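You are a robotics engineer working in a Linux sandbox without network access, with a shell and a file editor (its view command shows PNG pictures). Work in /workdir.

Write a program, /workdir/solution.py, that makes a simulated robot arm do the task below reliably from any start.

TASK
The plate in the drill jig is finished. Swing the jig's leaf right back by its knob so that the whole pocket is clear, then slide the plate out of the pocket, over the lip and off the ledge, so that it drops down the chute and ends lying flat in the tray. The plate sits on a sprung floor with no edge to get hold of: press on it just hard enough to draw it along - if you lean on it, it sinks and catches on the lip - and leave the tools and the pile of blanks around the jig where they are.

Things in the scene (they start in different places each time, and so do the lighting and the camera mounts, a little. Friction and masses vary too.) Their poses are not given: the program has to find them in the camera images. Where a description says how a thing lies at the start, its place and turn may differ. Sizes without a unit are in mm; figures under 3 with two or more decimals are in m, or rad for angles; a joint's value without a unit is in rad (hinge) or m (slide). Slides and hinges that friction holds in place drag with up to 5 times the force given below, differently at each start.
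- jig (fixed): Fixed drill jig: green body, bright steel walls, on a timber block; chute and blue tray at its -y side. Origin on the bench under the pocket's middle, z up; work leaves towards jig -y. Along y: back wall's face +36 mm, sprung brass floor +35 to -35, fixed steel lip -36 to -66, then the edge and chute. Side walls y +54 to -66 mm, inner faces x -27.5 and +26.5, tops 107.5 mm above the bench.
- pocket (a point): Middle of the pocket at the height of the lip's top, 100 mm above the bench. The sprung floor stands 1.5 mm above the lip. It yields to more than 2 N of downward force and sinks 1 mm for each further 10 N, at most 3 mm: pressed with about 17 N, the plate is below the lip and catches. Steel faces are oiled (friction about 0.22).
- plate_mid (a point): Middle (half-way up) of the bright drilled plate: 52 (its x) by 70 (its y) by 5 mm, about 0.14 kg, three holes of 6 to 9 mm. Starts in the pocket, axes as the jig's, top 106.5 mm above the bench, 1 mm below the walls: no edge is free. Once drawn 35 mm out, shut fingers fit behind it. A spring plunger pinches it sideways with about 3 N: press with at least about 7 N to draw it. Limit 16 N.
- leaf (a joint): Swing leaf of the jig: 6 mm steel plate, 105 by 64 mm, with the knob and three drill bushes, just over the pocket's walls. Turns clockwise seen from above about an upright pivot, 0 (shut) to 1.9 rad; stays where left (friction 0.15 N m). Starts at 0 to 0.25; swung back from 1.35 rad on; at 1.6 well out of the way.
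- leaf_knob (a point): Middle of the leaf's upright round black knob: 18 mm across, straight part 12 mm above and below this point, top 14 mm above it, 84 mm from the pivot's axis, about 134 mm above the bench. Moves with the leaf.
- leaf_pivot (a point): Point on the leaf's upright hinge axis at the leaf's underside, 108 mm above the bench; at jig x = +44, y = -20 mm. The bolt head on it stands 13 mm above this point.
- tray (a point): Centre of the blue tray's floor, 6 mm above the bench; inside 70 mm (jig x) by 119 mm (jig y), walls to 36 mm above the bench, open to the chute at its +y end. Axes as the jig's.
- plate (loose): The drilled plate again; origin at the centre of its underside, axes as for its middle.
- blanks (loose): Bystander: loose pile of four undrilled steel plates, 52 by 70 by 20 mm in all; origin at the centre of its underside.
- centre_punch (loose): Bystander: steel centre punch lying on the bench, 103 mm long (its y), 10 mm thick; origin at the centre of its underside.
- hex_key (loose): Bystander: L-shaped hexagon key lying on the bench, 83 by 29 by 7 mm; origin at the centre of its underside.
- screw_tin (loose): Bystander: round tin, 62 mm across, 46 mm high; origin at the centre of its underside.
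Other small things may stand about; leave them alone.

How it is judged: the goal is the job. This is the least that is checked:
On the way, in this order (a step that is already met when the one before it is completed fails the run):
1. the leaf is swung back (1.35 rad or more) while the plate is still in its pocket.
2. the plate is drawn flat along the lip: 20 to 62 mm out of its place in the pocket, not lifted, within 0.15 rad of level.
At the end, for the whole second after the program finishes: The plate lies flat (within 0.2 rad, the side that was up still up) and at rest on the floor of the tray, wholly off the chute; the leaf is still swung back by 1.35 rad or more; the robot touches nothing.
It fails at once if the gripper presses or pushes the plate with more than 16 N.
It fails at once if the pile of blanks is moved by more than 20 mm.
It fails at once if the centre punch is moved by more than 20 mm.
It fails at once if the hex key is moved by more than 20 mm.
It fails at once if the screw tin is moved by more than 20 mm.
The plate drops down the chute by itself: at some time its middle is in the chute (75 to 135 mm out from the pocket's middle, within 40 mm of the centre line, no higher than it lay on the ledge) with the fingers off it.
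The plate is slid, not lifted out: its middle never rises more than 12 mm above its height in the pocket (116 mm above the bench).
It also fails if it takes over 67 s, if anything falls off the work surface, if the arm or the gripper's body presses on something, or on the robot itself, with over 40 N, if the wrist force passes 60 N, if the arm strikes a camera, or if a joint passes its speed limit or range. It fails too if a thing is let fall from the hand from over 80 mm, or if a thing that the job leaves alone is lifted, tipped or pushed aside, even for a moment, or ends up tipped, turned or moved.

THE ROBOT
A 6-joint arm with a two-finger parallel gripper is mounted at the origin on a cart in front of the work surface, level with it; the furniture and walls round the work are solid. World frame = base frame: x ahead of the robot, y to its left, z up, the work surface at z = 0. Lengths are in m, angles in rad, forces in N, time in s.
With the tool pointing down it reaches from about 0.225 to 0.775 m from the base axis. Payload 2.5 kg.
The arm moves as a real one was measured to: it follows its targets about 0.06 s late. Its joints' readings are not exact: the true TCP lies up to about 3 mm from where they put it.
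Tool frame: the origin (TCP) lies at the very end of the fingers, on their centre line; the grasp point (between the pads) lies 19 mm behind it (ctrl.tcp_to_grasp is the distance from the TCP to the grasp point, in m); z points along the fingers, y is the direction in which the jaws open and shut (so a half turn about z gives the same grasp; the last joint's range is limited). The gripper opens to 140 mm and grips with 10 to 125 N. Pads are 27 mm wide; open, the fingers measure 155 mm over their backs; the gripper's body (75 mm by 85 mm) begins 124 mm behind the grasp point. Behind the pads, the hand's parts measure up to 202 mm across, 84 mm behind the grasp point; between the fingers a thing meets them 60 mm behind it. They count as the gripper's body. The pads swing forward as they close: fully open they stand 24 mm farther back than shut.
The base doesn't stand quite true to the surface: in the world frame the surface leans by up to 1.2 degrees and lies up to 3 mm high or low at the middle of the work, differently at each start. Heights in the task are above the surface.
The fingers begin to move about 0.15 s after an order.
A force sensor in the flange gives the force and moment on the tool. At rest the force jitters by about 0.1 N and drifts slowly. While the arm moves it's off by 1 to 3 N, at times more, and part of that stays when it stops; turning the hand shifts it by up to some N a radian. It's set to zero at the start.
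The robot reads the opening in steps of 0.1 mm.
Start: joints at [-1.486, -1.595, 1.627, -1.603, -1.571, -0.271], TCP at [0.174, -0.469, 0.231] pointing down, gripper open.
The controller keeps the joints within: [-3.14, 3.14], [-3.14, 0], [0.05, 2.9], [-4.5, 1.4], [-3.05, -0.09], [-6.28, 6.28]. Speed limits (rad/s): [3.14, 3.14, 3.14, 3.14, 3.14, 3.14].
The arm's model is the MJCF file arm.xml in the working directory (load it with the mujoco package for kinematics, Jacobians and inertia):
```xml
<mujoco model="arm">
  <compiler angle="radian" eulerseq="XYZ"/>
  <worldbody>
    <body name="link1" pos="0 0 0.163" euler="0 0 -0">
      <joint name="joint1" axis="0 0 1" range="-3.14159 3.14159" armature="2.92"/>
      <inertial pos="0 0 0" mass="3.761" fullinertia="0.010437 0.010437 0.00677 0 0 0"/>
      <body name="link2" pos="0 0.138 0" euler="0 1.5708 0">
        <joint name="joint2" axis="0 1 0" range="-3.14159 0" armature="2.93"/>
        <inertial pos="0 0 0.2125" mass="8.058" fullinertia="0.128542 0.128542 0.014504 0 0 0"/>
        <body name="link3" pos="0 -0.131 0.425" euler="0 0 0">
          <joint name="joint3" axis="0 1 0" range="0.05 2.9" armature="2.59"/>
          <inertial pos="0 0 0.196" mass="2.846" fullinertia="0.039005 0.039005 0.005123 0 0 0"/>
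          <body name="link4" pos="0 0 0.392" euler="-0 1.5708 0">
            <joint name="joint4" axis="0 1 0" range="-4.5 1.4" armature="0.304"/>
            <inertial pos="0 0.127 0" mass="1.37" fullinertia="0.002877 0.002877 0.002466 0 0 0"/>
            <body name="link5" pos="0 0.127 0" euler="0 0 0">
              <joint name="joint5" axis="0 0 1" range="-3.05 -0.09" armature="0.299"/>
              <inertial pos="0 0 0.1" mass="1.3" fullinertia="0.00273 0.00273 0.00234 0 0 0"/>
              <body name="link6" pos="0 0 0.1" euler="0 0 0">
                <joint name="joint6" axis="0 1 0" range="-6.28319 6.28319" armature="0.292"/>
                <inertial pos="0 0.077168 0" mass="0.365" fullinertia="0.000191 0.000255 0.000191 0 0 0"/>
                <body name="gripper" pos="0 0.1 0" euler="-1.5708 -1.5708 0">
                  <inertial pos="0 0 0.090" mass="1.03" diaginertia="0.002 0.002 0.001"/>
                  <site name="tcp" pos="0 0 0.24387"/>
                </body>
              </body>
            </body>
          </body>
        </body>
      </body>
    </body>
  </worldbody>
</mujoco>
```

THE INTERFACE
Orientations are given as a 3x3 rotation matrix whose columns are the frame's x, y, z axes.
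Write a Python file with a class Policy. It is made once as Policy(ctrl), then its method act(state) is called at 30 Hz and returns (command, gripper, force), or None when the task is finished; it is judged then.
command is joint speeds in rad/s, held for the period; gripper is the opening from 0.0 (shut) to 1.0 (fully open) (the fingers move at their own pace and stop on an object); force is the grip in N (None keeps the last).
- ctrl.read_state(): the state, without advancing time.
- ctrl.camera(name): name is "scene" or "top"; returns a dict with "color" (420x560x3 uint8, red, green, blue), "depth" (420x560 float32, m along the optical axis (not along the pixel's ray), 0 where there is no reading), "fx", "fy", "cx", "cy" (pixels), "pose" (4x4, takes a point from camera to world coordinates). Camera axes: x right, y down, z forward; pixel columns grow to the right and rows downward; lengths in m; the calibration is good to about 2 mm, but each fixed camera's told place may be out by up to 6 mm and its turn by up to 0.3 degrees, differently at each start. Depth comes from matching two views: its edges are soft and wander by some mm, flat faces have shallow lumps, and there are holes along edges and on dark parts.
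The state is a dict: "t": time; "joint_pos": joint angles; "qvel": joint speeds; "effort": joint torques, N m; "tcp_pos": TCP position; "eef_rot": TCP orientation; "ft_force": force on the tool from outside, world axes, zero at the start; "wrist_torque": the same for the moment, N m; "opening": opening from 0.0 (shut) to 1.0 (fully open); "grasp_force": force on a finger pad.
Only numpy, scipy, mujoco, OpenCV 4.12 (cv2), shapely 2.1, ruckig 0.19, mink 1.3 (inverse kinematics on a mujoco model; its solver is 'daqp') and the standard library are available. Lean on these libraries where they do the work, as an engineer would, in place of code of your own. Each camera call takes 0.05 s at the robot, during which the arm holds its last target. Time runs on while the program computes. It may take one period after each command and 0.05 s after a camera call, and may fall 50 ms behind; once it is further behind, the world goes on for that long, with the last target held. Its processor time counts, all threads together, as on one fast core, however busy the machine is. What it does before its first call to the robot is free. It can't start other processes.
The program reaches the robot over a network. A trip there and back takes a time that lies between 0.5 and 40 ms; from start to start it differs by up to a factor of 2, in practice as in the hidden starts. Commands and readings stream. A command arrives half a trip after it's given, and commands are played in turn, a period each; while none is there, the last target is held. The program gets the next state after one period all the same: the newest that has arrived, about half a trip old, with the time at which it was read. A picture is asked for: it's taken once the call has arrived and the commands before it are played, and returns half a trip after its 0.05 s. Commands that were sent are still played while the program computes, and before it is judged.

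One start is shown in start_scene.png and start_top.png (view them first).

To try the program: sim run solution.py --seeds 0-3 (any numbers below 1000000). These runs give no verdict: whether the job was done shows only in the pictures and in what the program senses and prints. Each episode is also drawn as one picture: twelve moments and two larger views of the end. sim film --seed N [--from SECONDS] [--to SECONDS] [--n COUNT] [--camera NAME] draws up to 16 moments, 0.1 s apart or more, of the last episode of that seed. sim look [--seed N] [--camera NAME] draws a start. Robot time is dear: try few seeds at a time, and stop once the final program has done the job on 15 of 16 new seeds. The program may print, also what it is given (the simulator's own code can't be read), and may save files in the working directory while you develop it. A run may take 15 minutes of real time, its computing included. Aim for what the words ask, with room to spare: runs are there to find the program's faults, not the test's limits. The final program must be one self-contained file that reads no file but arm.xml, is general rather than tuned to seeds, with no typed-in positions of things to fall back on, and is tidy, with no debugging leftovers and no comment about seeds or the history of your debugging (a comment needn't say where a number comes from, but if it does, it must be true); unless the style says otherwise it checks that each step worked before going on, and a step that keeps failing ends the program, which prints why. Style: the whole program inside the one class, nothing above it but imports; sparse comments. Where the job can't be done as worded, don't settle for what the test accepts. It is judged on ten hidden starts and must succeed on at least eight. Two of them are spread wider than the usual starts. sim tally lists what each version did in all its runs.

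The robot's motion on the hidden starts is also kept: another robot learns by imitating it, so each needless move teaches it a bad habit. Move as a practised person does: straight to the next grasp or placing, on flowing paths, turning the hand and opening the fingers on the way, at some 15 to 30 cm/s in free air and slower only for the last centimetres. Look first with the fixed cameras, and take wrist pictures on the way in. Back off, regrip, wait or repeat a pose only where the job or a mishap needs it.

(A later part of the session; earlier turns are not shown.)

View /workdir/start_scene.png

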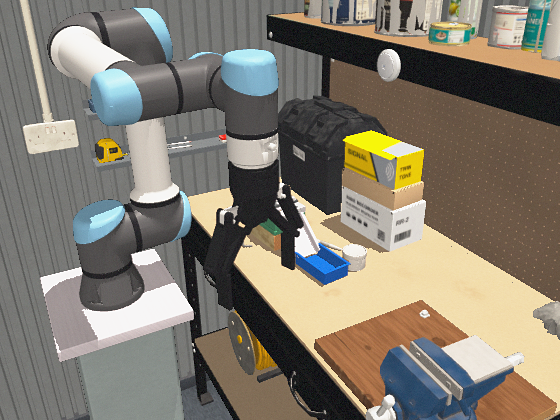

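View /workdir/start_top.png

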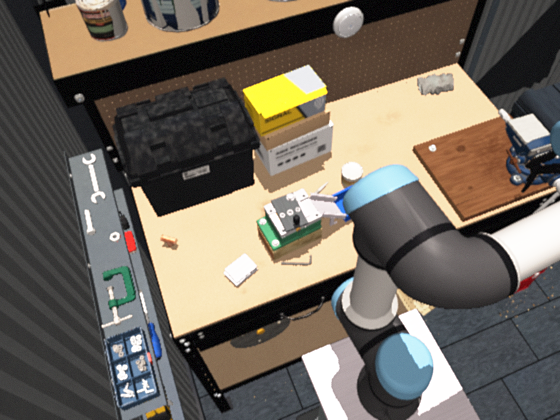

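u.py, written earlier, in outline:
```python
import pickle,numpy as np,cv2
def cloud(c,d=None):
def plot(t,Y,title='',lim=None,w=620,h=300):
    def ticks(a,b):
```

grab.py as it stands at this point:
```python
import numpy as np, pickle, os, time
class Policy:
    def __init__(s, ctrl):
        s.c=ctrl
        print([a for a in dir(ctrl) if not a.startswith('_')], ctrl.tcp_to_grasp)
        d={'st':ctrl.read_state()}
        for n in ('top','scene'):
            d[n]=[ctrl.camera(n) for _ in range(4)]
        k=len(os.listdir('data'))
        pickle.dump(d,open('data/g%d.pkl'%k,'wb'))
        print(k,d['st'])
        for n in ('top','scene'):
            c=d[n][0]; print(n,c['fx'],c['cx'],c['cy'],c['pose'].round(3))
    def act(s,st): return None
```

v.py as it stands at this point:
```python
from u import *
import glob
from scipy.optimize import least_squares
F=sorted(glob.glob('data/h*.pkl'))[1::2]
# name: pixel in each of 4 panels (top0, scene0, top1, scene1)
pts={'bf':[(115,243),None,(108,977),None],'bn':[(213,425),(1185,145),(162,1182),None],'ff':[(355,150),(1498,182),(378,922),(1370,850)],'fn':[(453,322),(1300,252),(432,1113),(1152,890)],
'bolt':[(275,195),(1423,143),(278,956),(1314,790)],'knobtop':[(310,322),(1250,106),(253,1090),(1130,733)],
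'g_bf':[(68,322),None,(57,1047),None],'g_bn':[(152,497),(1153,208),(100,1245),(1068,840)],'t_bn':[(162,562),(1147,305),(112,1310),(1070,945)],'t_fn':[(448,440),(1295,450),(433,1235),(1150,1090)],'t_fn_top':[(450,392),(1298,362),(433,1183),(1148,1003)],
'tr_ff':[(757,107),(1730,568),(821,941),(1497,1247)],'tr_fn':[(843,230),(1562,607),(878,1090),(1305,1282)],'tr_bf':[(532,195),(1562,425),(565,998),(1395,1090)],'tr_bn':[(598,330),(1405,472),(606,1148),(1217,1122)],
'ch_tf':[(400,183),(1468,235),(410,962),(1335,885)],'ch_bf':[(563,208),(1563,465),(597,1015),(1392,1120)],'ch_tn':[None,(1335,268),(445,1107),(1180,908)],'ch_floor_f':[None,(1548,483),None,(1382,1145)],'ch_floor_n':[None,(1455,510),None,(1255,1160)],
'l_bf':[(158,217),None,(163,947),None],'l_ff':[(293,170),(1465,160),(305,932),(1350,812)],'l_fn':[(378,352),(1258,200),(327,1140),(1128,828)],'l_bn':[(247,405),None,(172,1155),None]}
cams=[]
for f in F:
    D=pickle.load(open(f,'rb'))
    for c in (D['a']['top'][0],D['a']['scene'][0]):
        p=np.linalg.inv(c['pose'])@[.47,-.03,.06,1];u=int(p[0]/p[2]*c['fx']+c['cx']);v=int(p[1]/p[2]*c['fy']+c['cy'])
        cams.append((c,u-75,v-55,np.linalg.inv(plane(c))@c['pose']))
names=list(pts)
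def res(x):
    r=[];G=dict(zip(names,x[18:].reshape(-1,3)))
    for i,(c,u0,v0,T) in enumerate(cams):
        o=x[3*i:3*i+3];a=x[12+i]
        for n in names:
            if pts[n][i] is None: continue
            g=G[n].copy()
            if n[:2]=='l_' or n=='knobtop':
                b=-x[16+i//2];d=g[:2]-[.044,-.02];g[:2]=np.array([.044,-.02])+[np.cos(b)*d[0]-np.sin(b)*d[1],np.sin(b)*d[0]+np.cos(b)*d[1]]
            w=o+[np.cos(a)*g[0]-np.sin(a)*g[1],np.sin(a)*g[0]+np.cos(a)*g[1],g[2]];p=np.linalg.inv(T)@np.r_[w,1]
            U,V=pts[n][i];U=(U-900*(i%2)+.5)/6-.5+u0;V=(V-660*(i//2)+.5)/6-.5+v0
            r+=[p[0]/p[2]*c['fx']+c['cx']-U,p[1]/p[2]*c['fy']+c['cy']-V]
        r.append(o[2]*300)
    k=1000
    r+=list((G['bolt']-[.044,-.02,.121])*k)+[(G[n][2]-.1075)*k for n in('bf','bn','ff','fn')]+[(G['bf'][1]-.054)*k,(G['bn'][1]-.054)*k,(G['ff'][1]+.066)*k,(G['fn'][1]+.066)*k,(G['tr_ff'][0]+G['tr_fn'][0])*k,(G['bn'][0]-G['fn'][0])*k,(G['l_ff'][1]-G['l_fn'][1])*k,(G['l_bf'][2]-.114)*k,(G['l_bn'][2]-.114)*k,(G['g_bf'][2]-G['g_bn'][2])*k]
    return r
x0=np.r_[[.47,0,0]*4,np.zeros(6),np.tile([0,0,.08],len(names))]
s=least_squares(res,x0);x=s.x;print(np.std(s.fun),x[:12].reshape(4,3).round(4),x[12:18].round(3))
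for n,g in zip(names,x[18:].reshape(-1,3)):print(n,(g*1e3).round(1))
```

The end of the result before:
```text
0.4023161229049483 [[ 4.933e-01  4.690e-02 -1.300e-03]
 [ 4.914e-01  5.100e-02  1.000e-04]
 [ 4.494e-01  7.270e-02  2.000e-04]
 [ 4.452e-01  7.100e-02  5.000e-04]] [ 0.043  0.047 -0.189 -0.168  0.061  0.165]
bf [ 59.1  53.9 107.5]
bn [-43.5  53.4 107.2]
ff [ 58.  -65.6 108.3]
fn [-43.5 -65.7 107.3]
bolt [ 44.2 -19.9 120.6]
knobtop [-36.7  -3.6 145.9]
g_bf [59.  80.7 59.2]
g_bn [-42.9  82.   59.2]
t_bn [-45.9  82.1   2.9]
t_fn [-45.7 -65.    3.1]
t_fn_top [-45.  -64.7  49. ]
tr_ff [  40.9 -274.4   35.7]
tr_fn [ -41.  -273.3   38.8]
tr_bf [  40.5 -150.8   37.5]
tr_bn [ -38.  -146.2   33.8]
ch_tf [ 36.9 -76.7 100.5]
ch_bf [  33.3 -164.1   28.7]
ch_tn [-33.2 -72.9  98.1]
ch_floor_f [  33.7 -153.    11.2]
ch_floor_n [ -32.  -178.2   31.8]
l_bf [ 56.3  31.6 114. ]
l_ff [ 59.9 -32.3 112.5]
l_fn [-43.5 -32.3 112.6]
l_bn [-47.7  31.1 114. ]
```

```bash
cd /workdir; cat > per.py <<'E'
import cv2
import numpy as np
from scipy.ndimage import gaussian_filter, map_coordinates, minimum_filter
from scipy.optimize import least_squares
from scipy.spatial.transform import Rotation


class Policy:
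    # Jig frame, m.
    PIVOT = np.array([0.044, -0.020, 0.0])
    KNOB = np.array([-0.038, -0.002, 0.134])
    TRAY = np.array([0.0, -0.211, 0.006])
    # Solid parts in mm: x, y and z ranges. The chute is added in jig_distance.
    BODY = np.array([[-44, 58, -66, 54, 0, 107.5], [-45, 59, -66, 82, 0, 59],
                     [-44, 58, -30, 40, 100, 114]]) / 1000
    BIN = np.array([[-38, 38, -273, -150, 0, 6], [-39, -35, -273, -150, 0, 36],
                    [35, 39, -273, -150, 0, 36], [-39, 39, -274, -270, 0, 36]]) / 1000
    # Sharp outlines in mm: two end points each.
    OUTLINES = np.array([
        [-44, 54, 107.5, 58, 54, 107.5], [-44, -66, 107.5, -28, -66, 107.5],
        [27, -66, 107.5, 58, -66, 107.5], [-44, -66, 107.5, -44, -36, 107.5],
        [58, -66, 107.5, 58, -36, 107.5], [26.5, -66, 107.5, 26.5, -38, 107.5],
        [-44, -66, 96, -44, 54, 96], [-45, -66, 49, -45, 82, 49], [-46, -66, 0, -46, 82, 0],
        [41, -274, 36, 41, -165, 36], [-41, -274, 36, 41, -274, 36],
        [-41, -274, 36, -41, -150, 36], [-38, -272, 0, -38, -150, 0]]) / 1000

    @staticmethod
    def turn(angle):
        c, s = np.cos(angle), np.sin(angle)
        return np.array([[c, -s, 0], [s, c, 0], [0, 0, 1]])

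    def view(self, name):
        """One picture, its points expressed in a frame that lies on the bench as this camera sees it."""
        cam = self.ctrl.camera(name)
        depth, pose = cam["depth"], cam["pose"]
        v, u = np.nonzero(depth > 0)
        d = depth[v, u]
        pts = np.c_[(u - cam["cx"]) / cam["fx"] * d, (v - cam["cy"]) / cam["fy"] * d, d]
        pts = pts @ pose[:3, :3].T + pose[:3, 3]
        near = (pts[:, 0] > 0.2) & (np.hypot(pts[:, 0], pts[:, 1]) < 0.85) & (pts[:, 2] > -0.04)
        pts, rgb = pts[near], cam["color"][v[near], u[near]].astype(float)
        r, g, b = rgb.T
        flat = pts[(pts[:, 2] < 0.03) & (r > b + 15) & (g > 0.75 * r)][::3]
        if len(flat) < 200:
            raise RuntimeError(f"the {name} camera does not see the bench")
        for _ in range(6):
            basis = np.c_[flat[:, :2], np.ones(len(flat))]
            plane = np.linalg.lstsq(basis, flat[:, 2], rcond=None)[0]
            off = flat[:, 2] - basis @ plane
            flat = flat[abs(off) < 2.5 * off.std()]
        tilt = Rotation.from_rotvec([plane[1], -plane[0], 0]).as_matrix()
        base = np.array([0, 0, plane[2]])
        pts = (pts - base) @ tilt
        height = pts[:, 2]
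        cam.update(tilt=tilt, base=base, pts=pts, axes=tilt.T @ pose[:3, :3], eye=(pose[:3, 3] - base) @ tilt,
                   blue=(b > 1.5 * r) & (b > 1.4 * g) & (b > 70) & (height < 0.045),
                   green=(g > 1.25 * r) & (g > 1.1 * b) & (g > 35) & (height > 0.04) & (height < 0.11))
        return cam

    @staticmethod
    def project(cam, pts):
        p = (pts - cam["eye"]) @ cam["axes"]
        return p[..., :2] / p[..., 2:] * [cam["fx"], cam["fy"]] + [cam["cx"], cam["cy"]], p[..., 2]

    @staticmethod
    def box_distance(pts, boxes):
        q = np.maximum(boxes[:, 0::2] - pts[:, None], pts[:, None] - boxes[:, 1::2])
        return (np.linalg.norm(np.maximum(q, 0), axis=2) + np.minimum(q.max(axis=2), 0)).min(axis=1)

    def jig_distance(self, pose, pts, blue, green):
        p = (pts - [pose[0], pose[1], 0]) @ self.turn(pose[2])
        body, tray = self.box_distance(p, self.BODY), self.box_distance(p, self.BIN)
        sloped = (p - [0, -0.068, 0.092]) @ Rotation.from_rotvec([0.66, 0, 0]).as_matrix()
        chute = self.box_distance(sloped, np.array([[-0.035, 0.035, -0.118, 0, -0.005, 0]]))
        return np.where(blue, tray, np.where(green, body, np.minimum(body, chute)))

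    def rough_pose(self, cams):
        """Jig x, y and yaw from depth: start at the blue tray and try every heading."""
        pts, blue, green = (np.concatenate([c[k] for c in cams]) for k in ("pts", "blue", "green"))
        low = pts[blue & (pts[:, 2] < 0.03), :2]
        if len(low) < 40:
            raise RuntimeError("the blue tray is not in sight")
        low = low[::len(low) // 300 + 1]
        close = np.linalg.norm(low[:, None] - low, axis=2) < 0.09
        tray = low[close[close.sum(axis=1).argmax()]].mean(axis=0)
        keep = (blue | (pts[:, 2] > 0.045)) & (pts[:, 2] < 0.125)
        keep = np.flatnonzero(keep & (np.linalg.norm(pts[:, :2] - tray, axis=1) < 0.33))
        keep = keep[::len(keep) // 700 + 1]
        data = pts[keep], blue[keep], green[keep]
        worth = 1 + 4 * data[2] + 2 * data[1]

        def score(pose, scale):
            return (worth * np.exp(-(self.jig_distance(pose, *data) / scale) ** 2)).sum()

        poses = [np.r_[tray - (self.turn(a) @ self.TRAY)[:2], a] for a in np.arange(-np.pi, np.pi, 0.1)]
        pose = max(poses, key=lambda p: score(p, 0.02))
        for reach in (0.04, 0.015):
            inside = abs(self.jig_distance(pose, *data)) < reach
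            pose = least_squares(self.jig_distance, pose, args=[a[inside] for a in data], loss="cauchy",
                                 f_scale=reach / 4, x_scale=[1, 1, 8], max_nfev=10).x
        return pose

    def outline(self, cam, x, y, yaw, leaf):
        """Points along the jig's and the leaf's outlines, their directions, and which are the leaf's."""
        facing = ((cam["eye"] - [x, y, 0]) @ self.turn(yaw - leaf))[1] > 0
        z_back, z_front = (0.108, 0.114) if facing else (0.114, 0.108)
        sides = np.array([[-0.046, 0.032, z_back], [0.059, 0.032, z_back],
                          [-0.046, -0.032, z_front], [0.059, -0.032, z_front]])
        sides = (sides - self.PIVOT) @ self.turn(-leaf).T + self.PIVOT
        ends = np.r_[self.OUTLINES.reshape(-1, 3), sides] @ self.turn(yaw).T + [x, y, 0]
        length = np.linalg.norm(self.OUTLINES[:, 3:] - self.OUTLINES[:, :3], axis=1)
        counts = np.r_[np.round(length / 0.0061).astype(int), 20, 20]
        line = np.repeat(np.arange(len(counts)), counts)
        share = (np.arange(len(line)) - (np.cumsum(counts) - counts)[line] + 0.5) / counts[line]
        along = (ends[1::2] - ends[::2])[line]
        return ends[::2][line] + along * share[:, None], along, line >= len(self.OUTLINES)

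    def edge_profiles(self, cam, pose, offsets):
        """Contrast across each outline point at the given pixel offsets; zero where something hides it."""
        pts, along, on_leaf = self.outline(cam, *pose)
        uv, depth = self.project(cam, pts)
        normal = (self.project(cam, pts + 0.01 * along)[0] - uv)[:, ::-1] * [1, -1]
        normal /= np.linalg.norm(normal, axis=1, keepdims=True)
        seen = map_coordinates(cam["nearest"], uv.T[::-1], order=0) > depth - 0.09
        spots = (uv[:, None] + normal[:, None] * offsets[:, None]).astype(np.float32)
        gx, gy = (cv2.remap(g, spots, None, cv2.INTER_CUBIC) for g in cam["slope"])
        contrast = np.linalg.norm(gx * normal[:, :1, None] + gy * normal[:, 1:, None], axis=2)
        return contrast * seen[:, None], uv, normal, on_leaf

    def locate(self):
        """Fit the jig and its leaf to both cameras. Returns whether they were seen well."""
        cams = [self.view("top"), self.view("scene")]
        x, y, yaw = self.rough_pose(cams)
        fit = np.array([x, y, x, y, yaw, 0.12])

        def pose(fit, i):
            return np.r_[fit[2 * i:2 * i + 2], fit[4:]]

        for i, cam in enumerate(cams):
            tone = cv2.GaussianBlur(np.log(cam["color"].astype(np.float32) + 25), (0, 0), 0.6)
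            cam["slope"] = [cv2.Sobel(tone, -1, *d, ksize=1, scale=0.5) for d in ((1, 0), (0, 1))]
            cam["nearest"] = cv2.erode(np.where(cam["depth"] > 0, cam["depth"], np.float32(9)), np.ones((9, 9)))
            # The cameras disagree by up to a centimetre, so each gets its own x and y.
            offsets = np.arange(-8, 8.1, 0.25)
            contrast, uv, normal, on_leaf = self.edge_profiles(cam, pose(fit, i), offsets)
            shifts = np.mgrid[-12:12.1:1.5, -12:12.1:1.5].reshape(2, -1).T / 1000
            moved = self.project(cam, self.outline(cam, *pose(fit, i))[0] + np.c_[shifts, 0 * shifts[:, 0]][:, None])[0]
            index = np.clip(np.round((((moved - uv) * normal).sum(axis=2) + 8) * 4), 0, 64).astype(int)
            gain = np.sqrt(contrast[np.arange(len(uv)), index])[:, ~on_leaf].sum(axis=1)
            fit[2 * i:2 * i + 2] += shifts[(gain * np.exp(-0.1 * (shifts ** 2).sum(axis=1) / 0.01 ** 2)).argmax()]

        def leaf_contrast(angle):
            found = [self.edge_profiles(c, np.r_[pose(fit, i)[:3], angle], np.zeros(1)) for i, c in enumerate(cams)]
            return sum(np.sqrt(f[0][f[3]]).sum() for f in found)

        for window in (2.0, 1.5, 1.0):
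            if window > 1:
                fit[5] = max(np.arange(-0.02, 0.4, 0.02), key=leaf_contrast)
            matches = []
            for i, cam in enumerate(cams):
                offsets = np.linspace(-1.5, 1.5, 31) * window
                contrast, uv, normal, on_leaf = self.edge_profiles(cam, pose(fit, i), offsets)
                peak = (contrast[:, 1:-1] >= contrast[:, :-2]) & (contrast[:, 1:-1] > contrast[:, 2:])
                strength = contrast[:, 1:-1] * peak * np.exp(-0.5 * (offsets[1:-1] / window) ** 2)
                target = uv + normal * offsets[1:-1][strength.argmax(axis=1), None]
                matches.append((target, normal, strength.max(axis=1) > 0.08))

            def misfit(f):
                parts = [((self.project(c, self.outline(c, *pose(f, i))[0])[0] - t) * n).sum(axis=1)[ok]
                         for i, (c, (t, n, ok)) in enumerate(zip(cams, matches))]
                return np.concatenate(parts + [(f[:2] - f[2:4]) * 50, [f[5] - 0.12]])

            fit = least_squares(misfit, fit, loss="soft_l1", f_scale=0.4, x_scale=[1, 1, 1, 1, 8, 12], max_nfev=6).x
        self.dbg = cams, fit, (x, y, yaw), matches, on_leaf, misfit(fit)
E
cat > tp.py <<'E'
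from u import *
import glob,time,sys,importlib
Policy=importlib.import_module(sys.argv[1] if len(sys.argv)>1 else 'per').Policy
S=[]
for k in range(8):
    D=pickle.load(open('data/g%d.pkl'%k,'rb'));S.append(('g%d'%k,{n:D[n][0] for n in('top','scene')}))
for f in sorted(glob.glob('data/h*.pkl')):
    D=pickle.load(open(f,'rb'))
    S+=[(f[5:-4]+'s',D['start']),(f[5:-4]+'a',{n:D['a'][n][0] for n in('top','scene')}),(f[5:-4]+'b',D['b'])]
ims=[]
for name,d in S:
    p=Policy.__new__(Policy);p.ctrl=type('C',(),{'camera':staticmethod(lambda n:dict(d[n]))})
    t=time.process_time();p.locate();t=time.process_time()-t
    cams,fit,r,M,ol,mis=p.dbg
    print(name.ljust(7),'%.2fs'%t,np.round(np.array(r)*1e3),(fit*1e3).round(1),[(int(m[2][~ol].sum()),int(m[2][ol].sum())) for m in M],np.median(abs(mis)).round(2),[round(float((c['tilt']@[*fit[:2],0]+c['base'])[2]*1e3),1) for c in cams])
    row=[]
    for i,c in enumerate(cams):
        po=np.r_[fit[2*i:2*i+2],fit[4:]];uv=p.project(c,p.outline(c,*po)[0])[0];o=((uv.min(0)+uv.max(0))/2).astype(int)-[60,50]
        im=cv2.resize(c['color'][o[1]:o[1]+100,o[0]:o[0]+120,::-1],None,fx=4,fy=4,interpolation=cv2.INTER_CUBIC)
        for q,ok in zip(uv,M[i][2]): cv2.circle(im,tuple(((q-o+.5)*4).astype(int)),1,(0,0,255) if ok else (0,255,255),-1)
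        k=p.turn(po[2])@(p.turn(-po[3])@(p.KNOB-p.PIVOT)+p.PIVOT)+[*po[:2],0];cv2.circle(im,tuple(((p.project(c,k)[0]-o+.5)*4).astype(int)),3,(0,255,0),-1)
        cv2.putText(im,name,(5,15),0,.5,(0,0,255));row.append(im)
    ims.append(np.hstack(row))
cv2.imwrite('z.png',np.vstack([np.hstack(ims[i:i+2]) for i in range(0,8,2)]))
cv2.imwrite('p.png',np.vstack([np.hstack(ims[i+1:i+3]) for i in range(8,20,3)]))
E
OMP_NUM_THREADS=1 python tp.py
```

View /workdir/z.png

View /workdir/p.png

```text
g0      0.44s [ 545.  -26. -238.] [ 544.2  -23.6  537.8  -28.4 -215.8  228. ] [(105, 40), (102, 27)] 0.2 [0.5, 10.2]
g1      0.28s [494.  49.  41.] [493.2  48.5 491.8  50.7  44.8  32.5] [(103, 39), (112, 2)] 0.16 [2.1, -4.9]
g2      0.28s [497.  17. 212.] [492.8  21.3 501.9  14.2 195.1  12.4] [(112, 37), (88, 17)] 0.3 [-6.6, 0.7]
g3      0.30s [ 452.   72. -191.] [ 449.3   72.9  446.2   71.9 -172.3  161.4] [(113, 40), (58, 0)] 0.3 [-6.1, 6.5]
g4      0.29s [ 511.  -72. -181.] [ 512.2  -73.9  508.8  -72.6 -177.3  155.5] [(78, 28), (116, 29)] 0.22 [7.4, 0.1]
g5      0.27s [460. -77. -92.] [456.9 -76.2 457.7 -79.8 -85.1 226.9] [(56, 18), (133, 11)] 0.17 [-2.8, -2.5]
g6      0.29s [480. -39. -51.] [479.9 -38.7 479.6 -38.6 -45.1  39.8] [(82, 34), (106, 18)] 0.21 [8.6, 6.8]
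g7      0.28s [ 531.   24. -137.] [ 530.8   22.6  525.5   21.7 -118.6  118.1] [(104, 40), (109, 7)] 0.19 [-0.2, -0.7]
h3752s  0.28s [ 512.  -72. -187.] [ 512.2  -73.8  508.8  -73.1 -177.9  152.7] [(77, 28), (120, 30)] 0.21 [7.4, 0.5]
h3752a  0.28s [ 511.  -71. -171.] [ 511.9  -74.1  508.2  -72.5 -173.   159.3] [(131, 37), (161, 37)] 0.29 [7.2, 0.3]
h3752b  0.27s [ 512.  -71. -168.] [ 512.3  -75.   507.7  -72.8 -170.3  179.8] [(84, 19), (163, 37)] 0.2 [7.5, 0.5]
h611s   0.30s [494.  48.  31.] [493.2  48.6 491.5  50.2  44.7  32.1] [(103, 39), (114, 1)] 0.17 [2.1, -4.8]
h611a   0.27s [495.  51.  43.] [493.2  48.7 491.8  50.7  43.4  32.7] [(162, 39), (171, 36)] 0.21 [2.3, -5.1]
h611b   0.28s [493.  52.  47.] [492.9  48.8 492.3  51.4  42.1  26.9] [(157, 39), (154, 36)] 0.31 [2.4, -5.5]
h6822s  0.28s [460. -77. -91.] [457.  -76.1 457.6 -79.4 -83.6 222.4] [(57, 19), (140, 13)] 0.19 [-2.8, -2.3]
h6822a  0.31s [461. -76. -99.] [455.7 -76.7 457.7 -79.7 -85.5 253.3] [(105, 33), (177, 39)] 0.24 [-2.6, -2.5]
h6822b  0.30s [460. -77. -89.] [455.9 -76.5 457.7 -79.5 -84.7 255.8] [(90, 25), (176, 39)] 0.19 [-2.2, -2.6]
h7710s  0.28s [ 452.   73. -192.] [ 449.3   73.   446.2   72.1 -173.2  160.1] [(113, 40), (73, 0)] 0.3 [-6.1, 6.5]
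h7710a  0.30s [ 452.   74. -189.] [ 448.8   73.4  446.6   71.6 -176.3  153.9] [(169, 40), (175, 37)] 0.3 [-5.8, 5.8]
h7710b  0.30s [ 452.   76. -182.] [ 448.9   73.7  446.7   71.7 -176.2  147.4] [(174, 40), (173, 37)] 0.31 [-5.7, 6.0]
```

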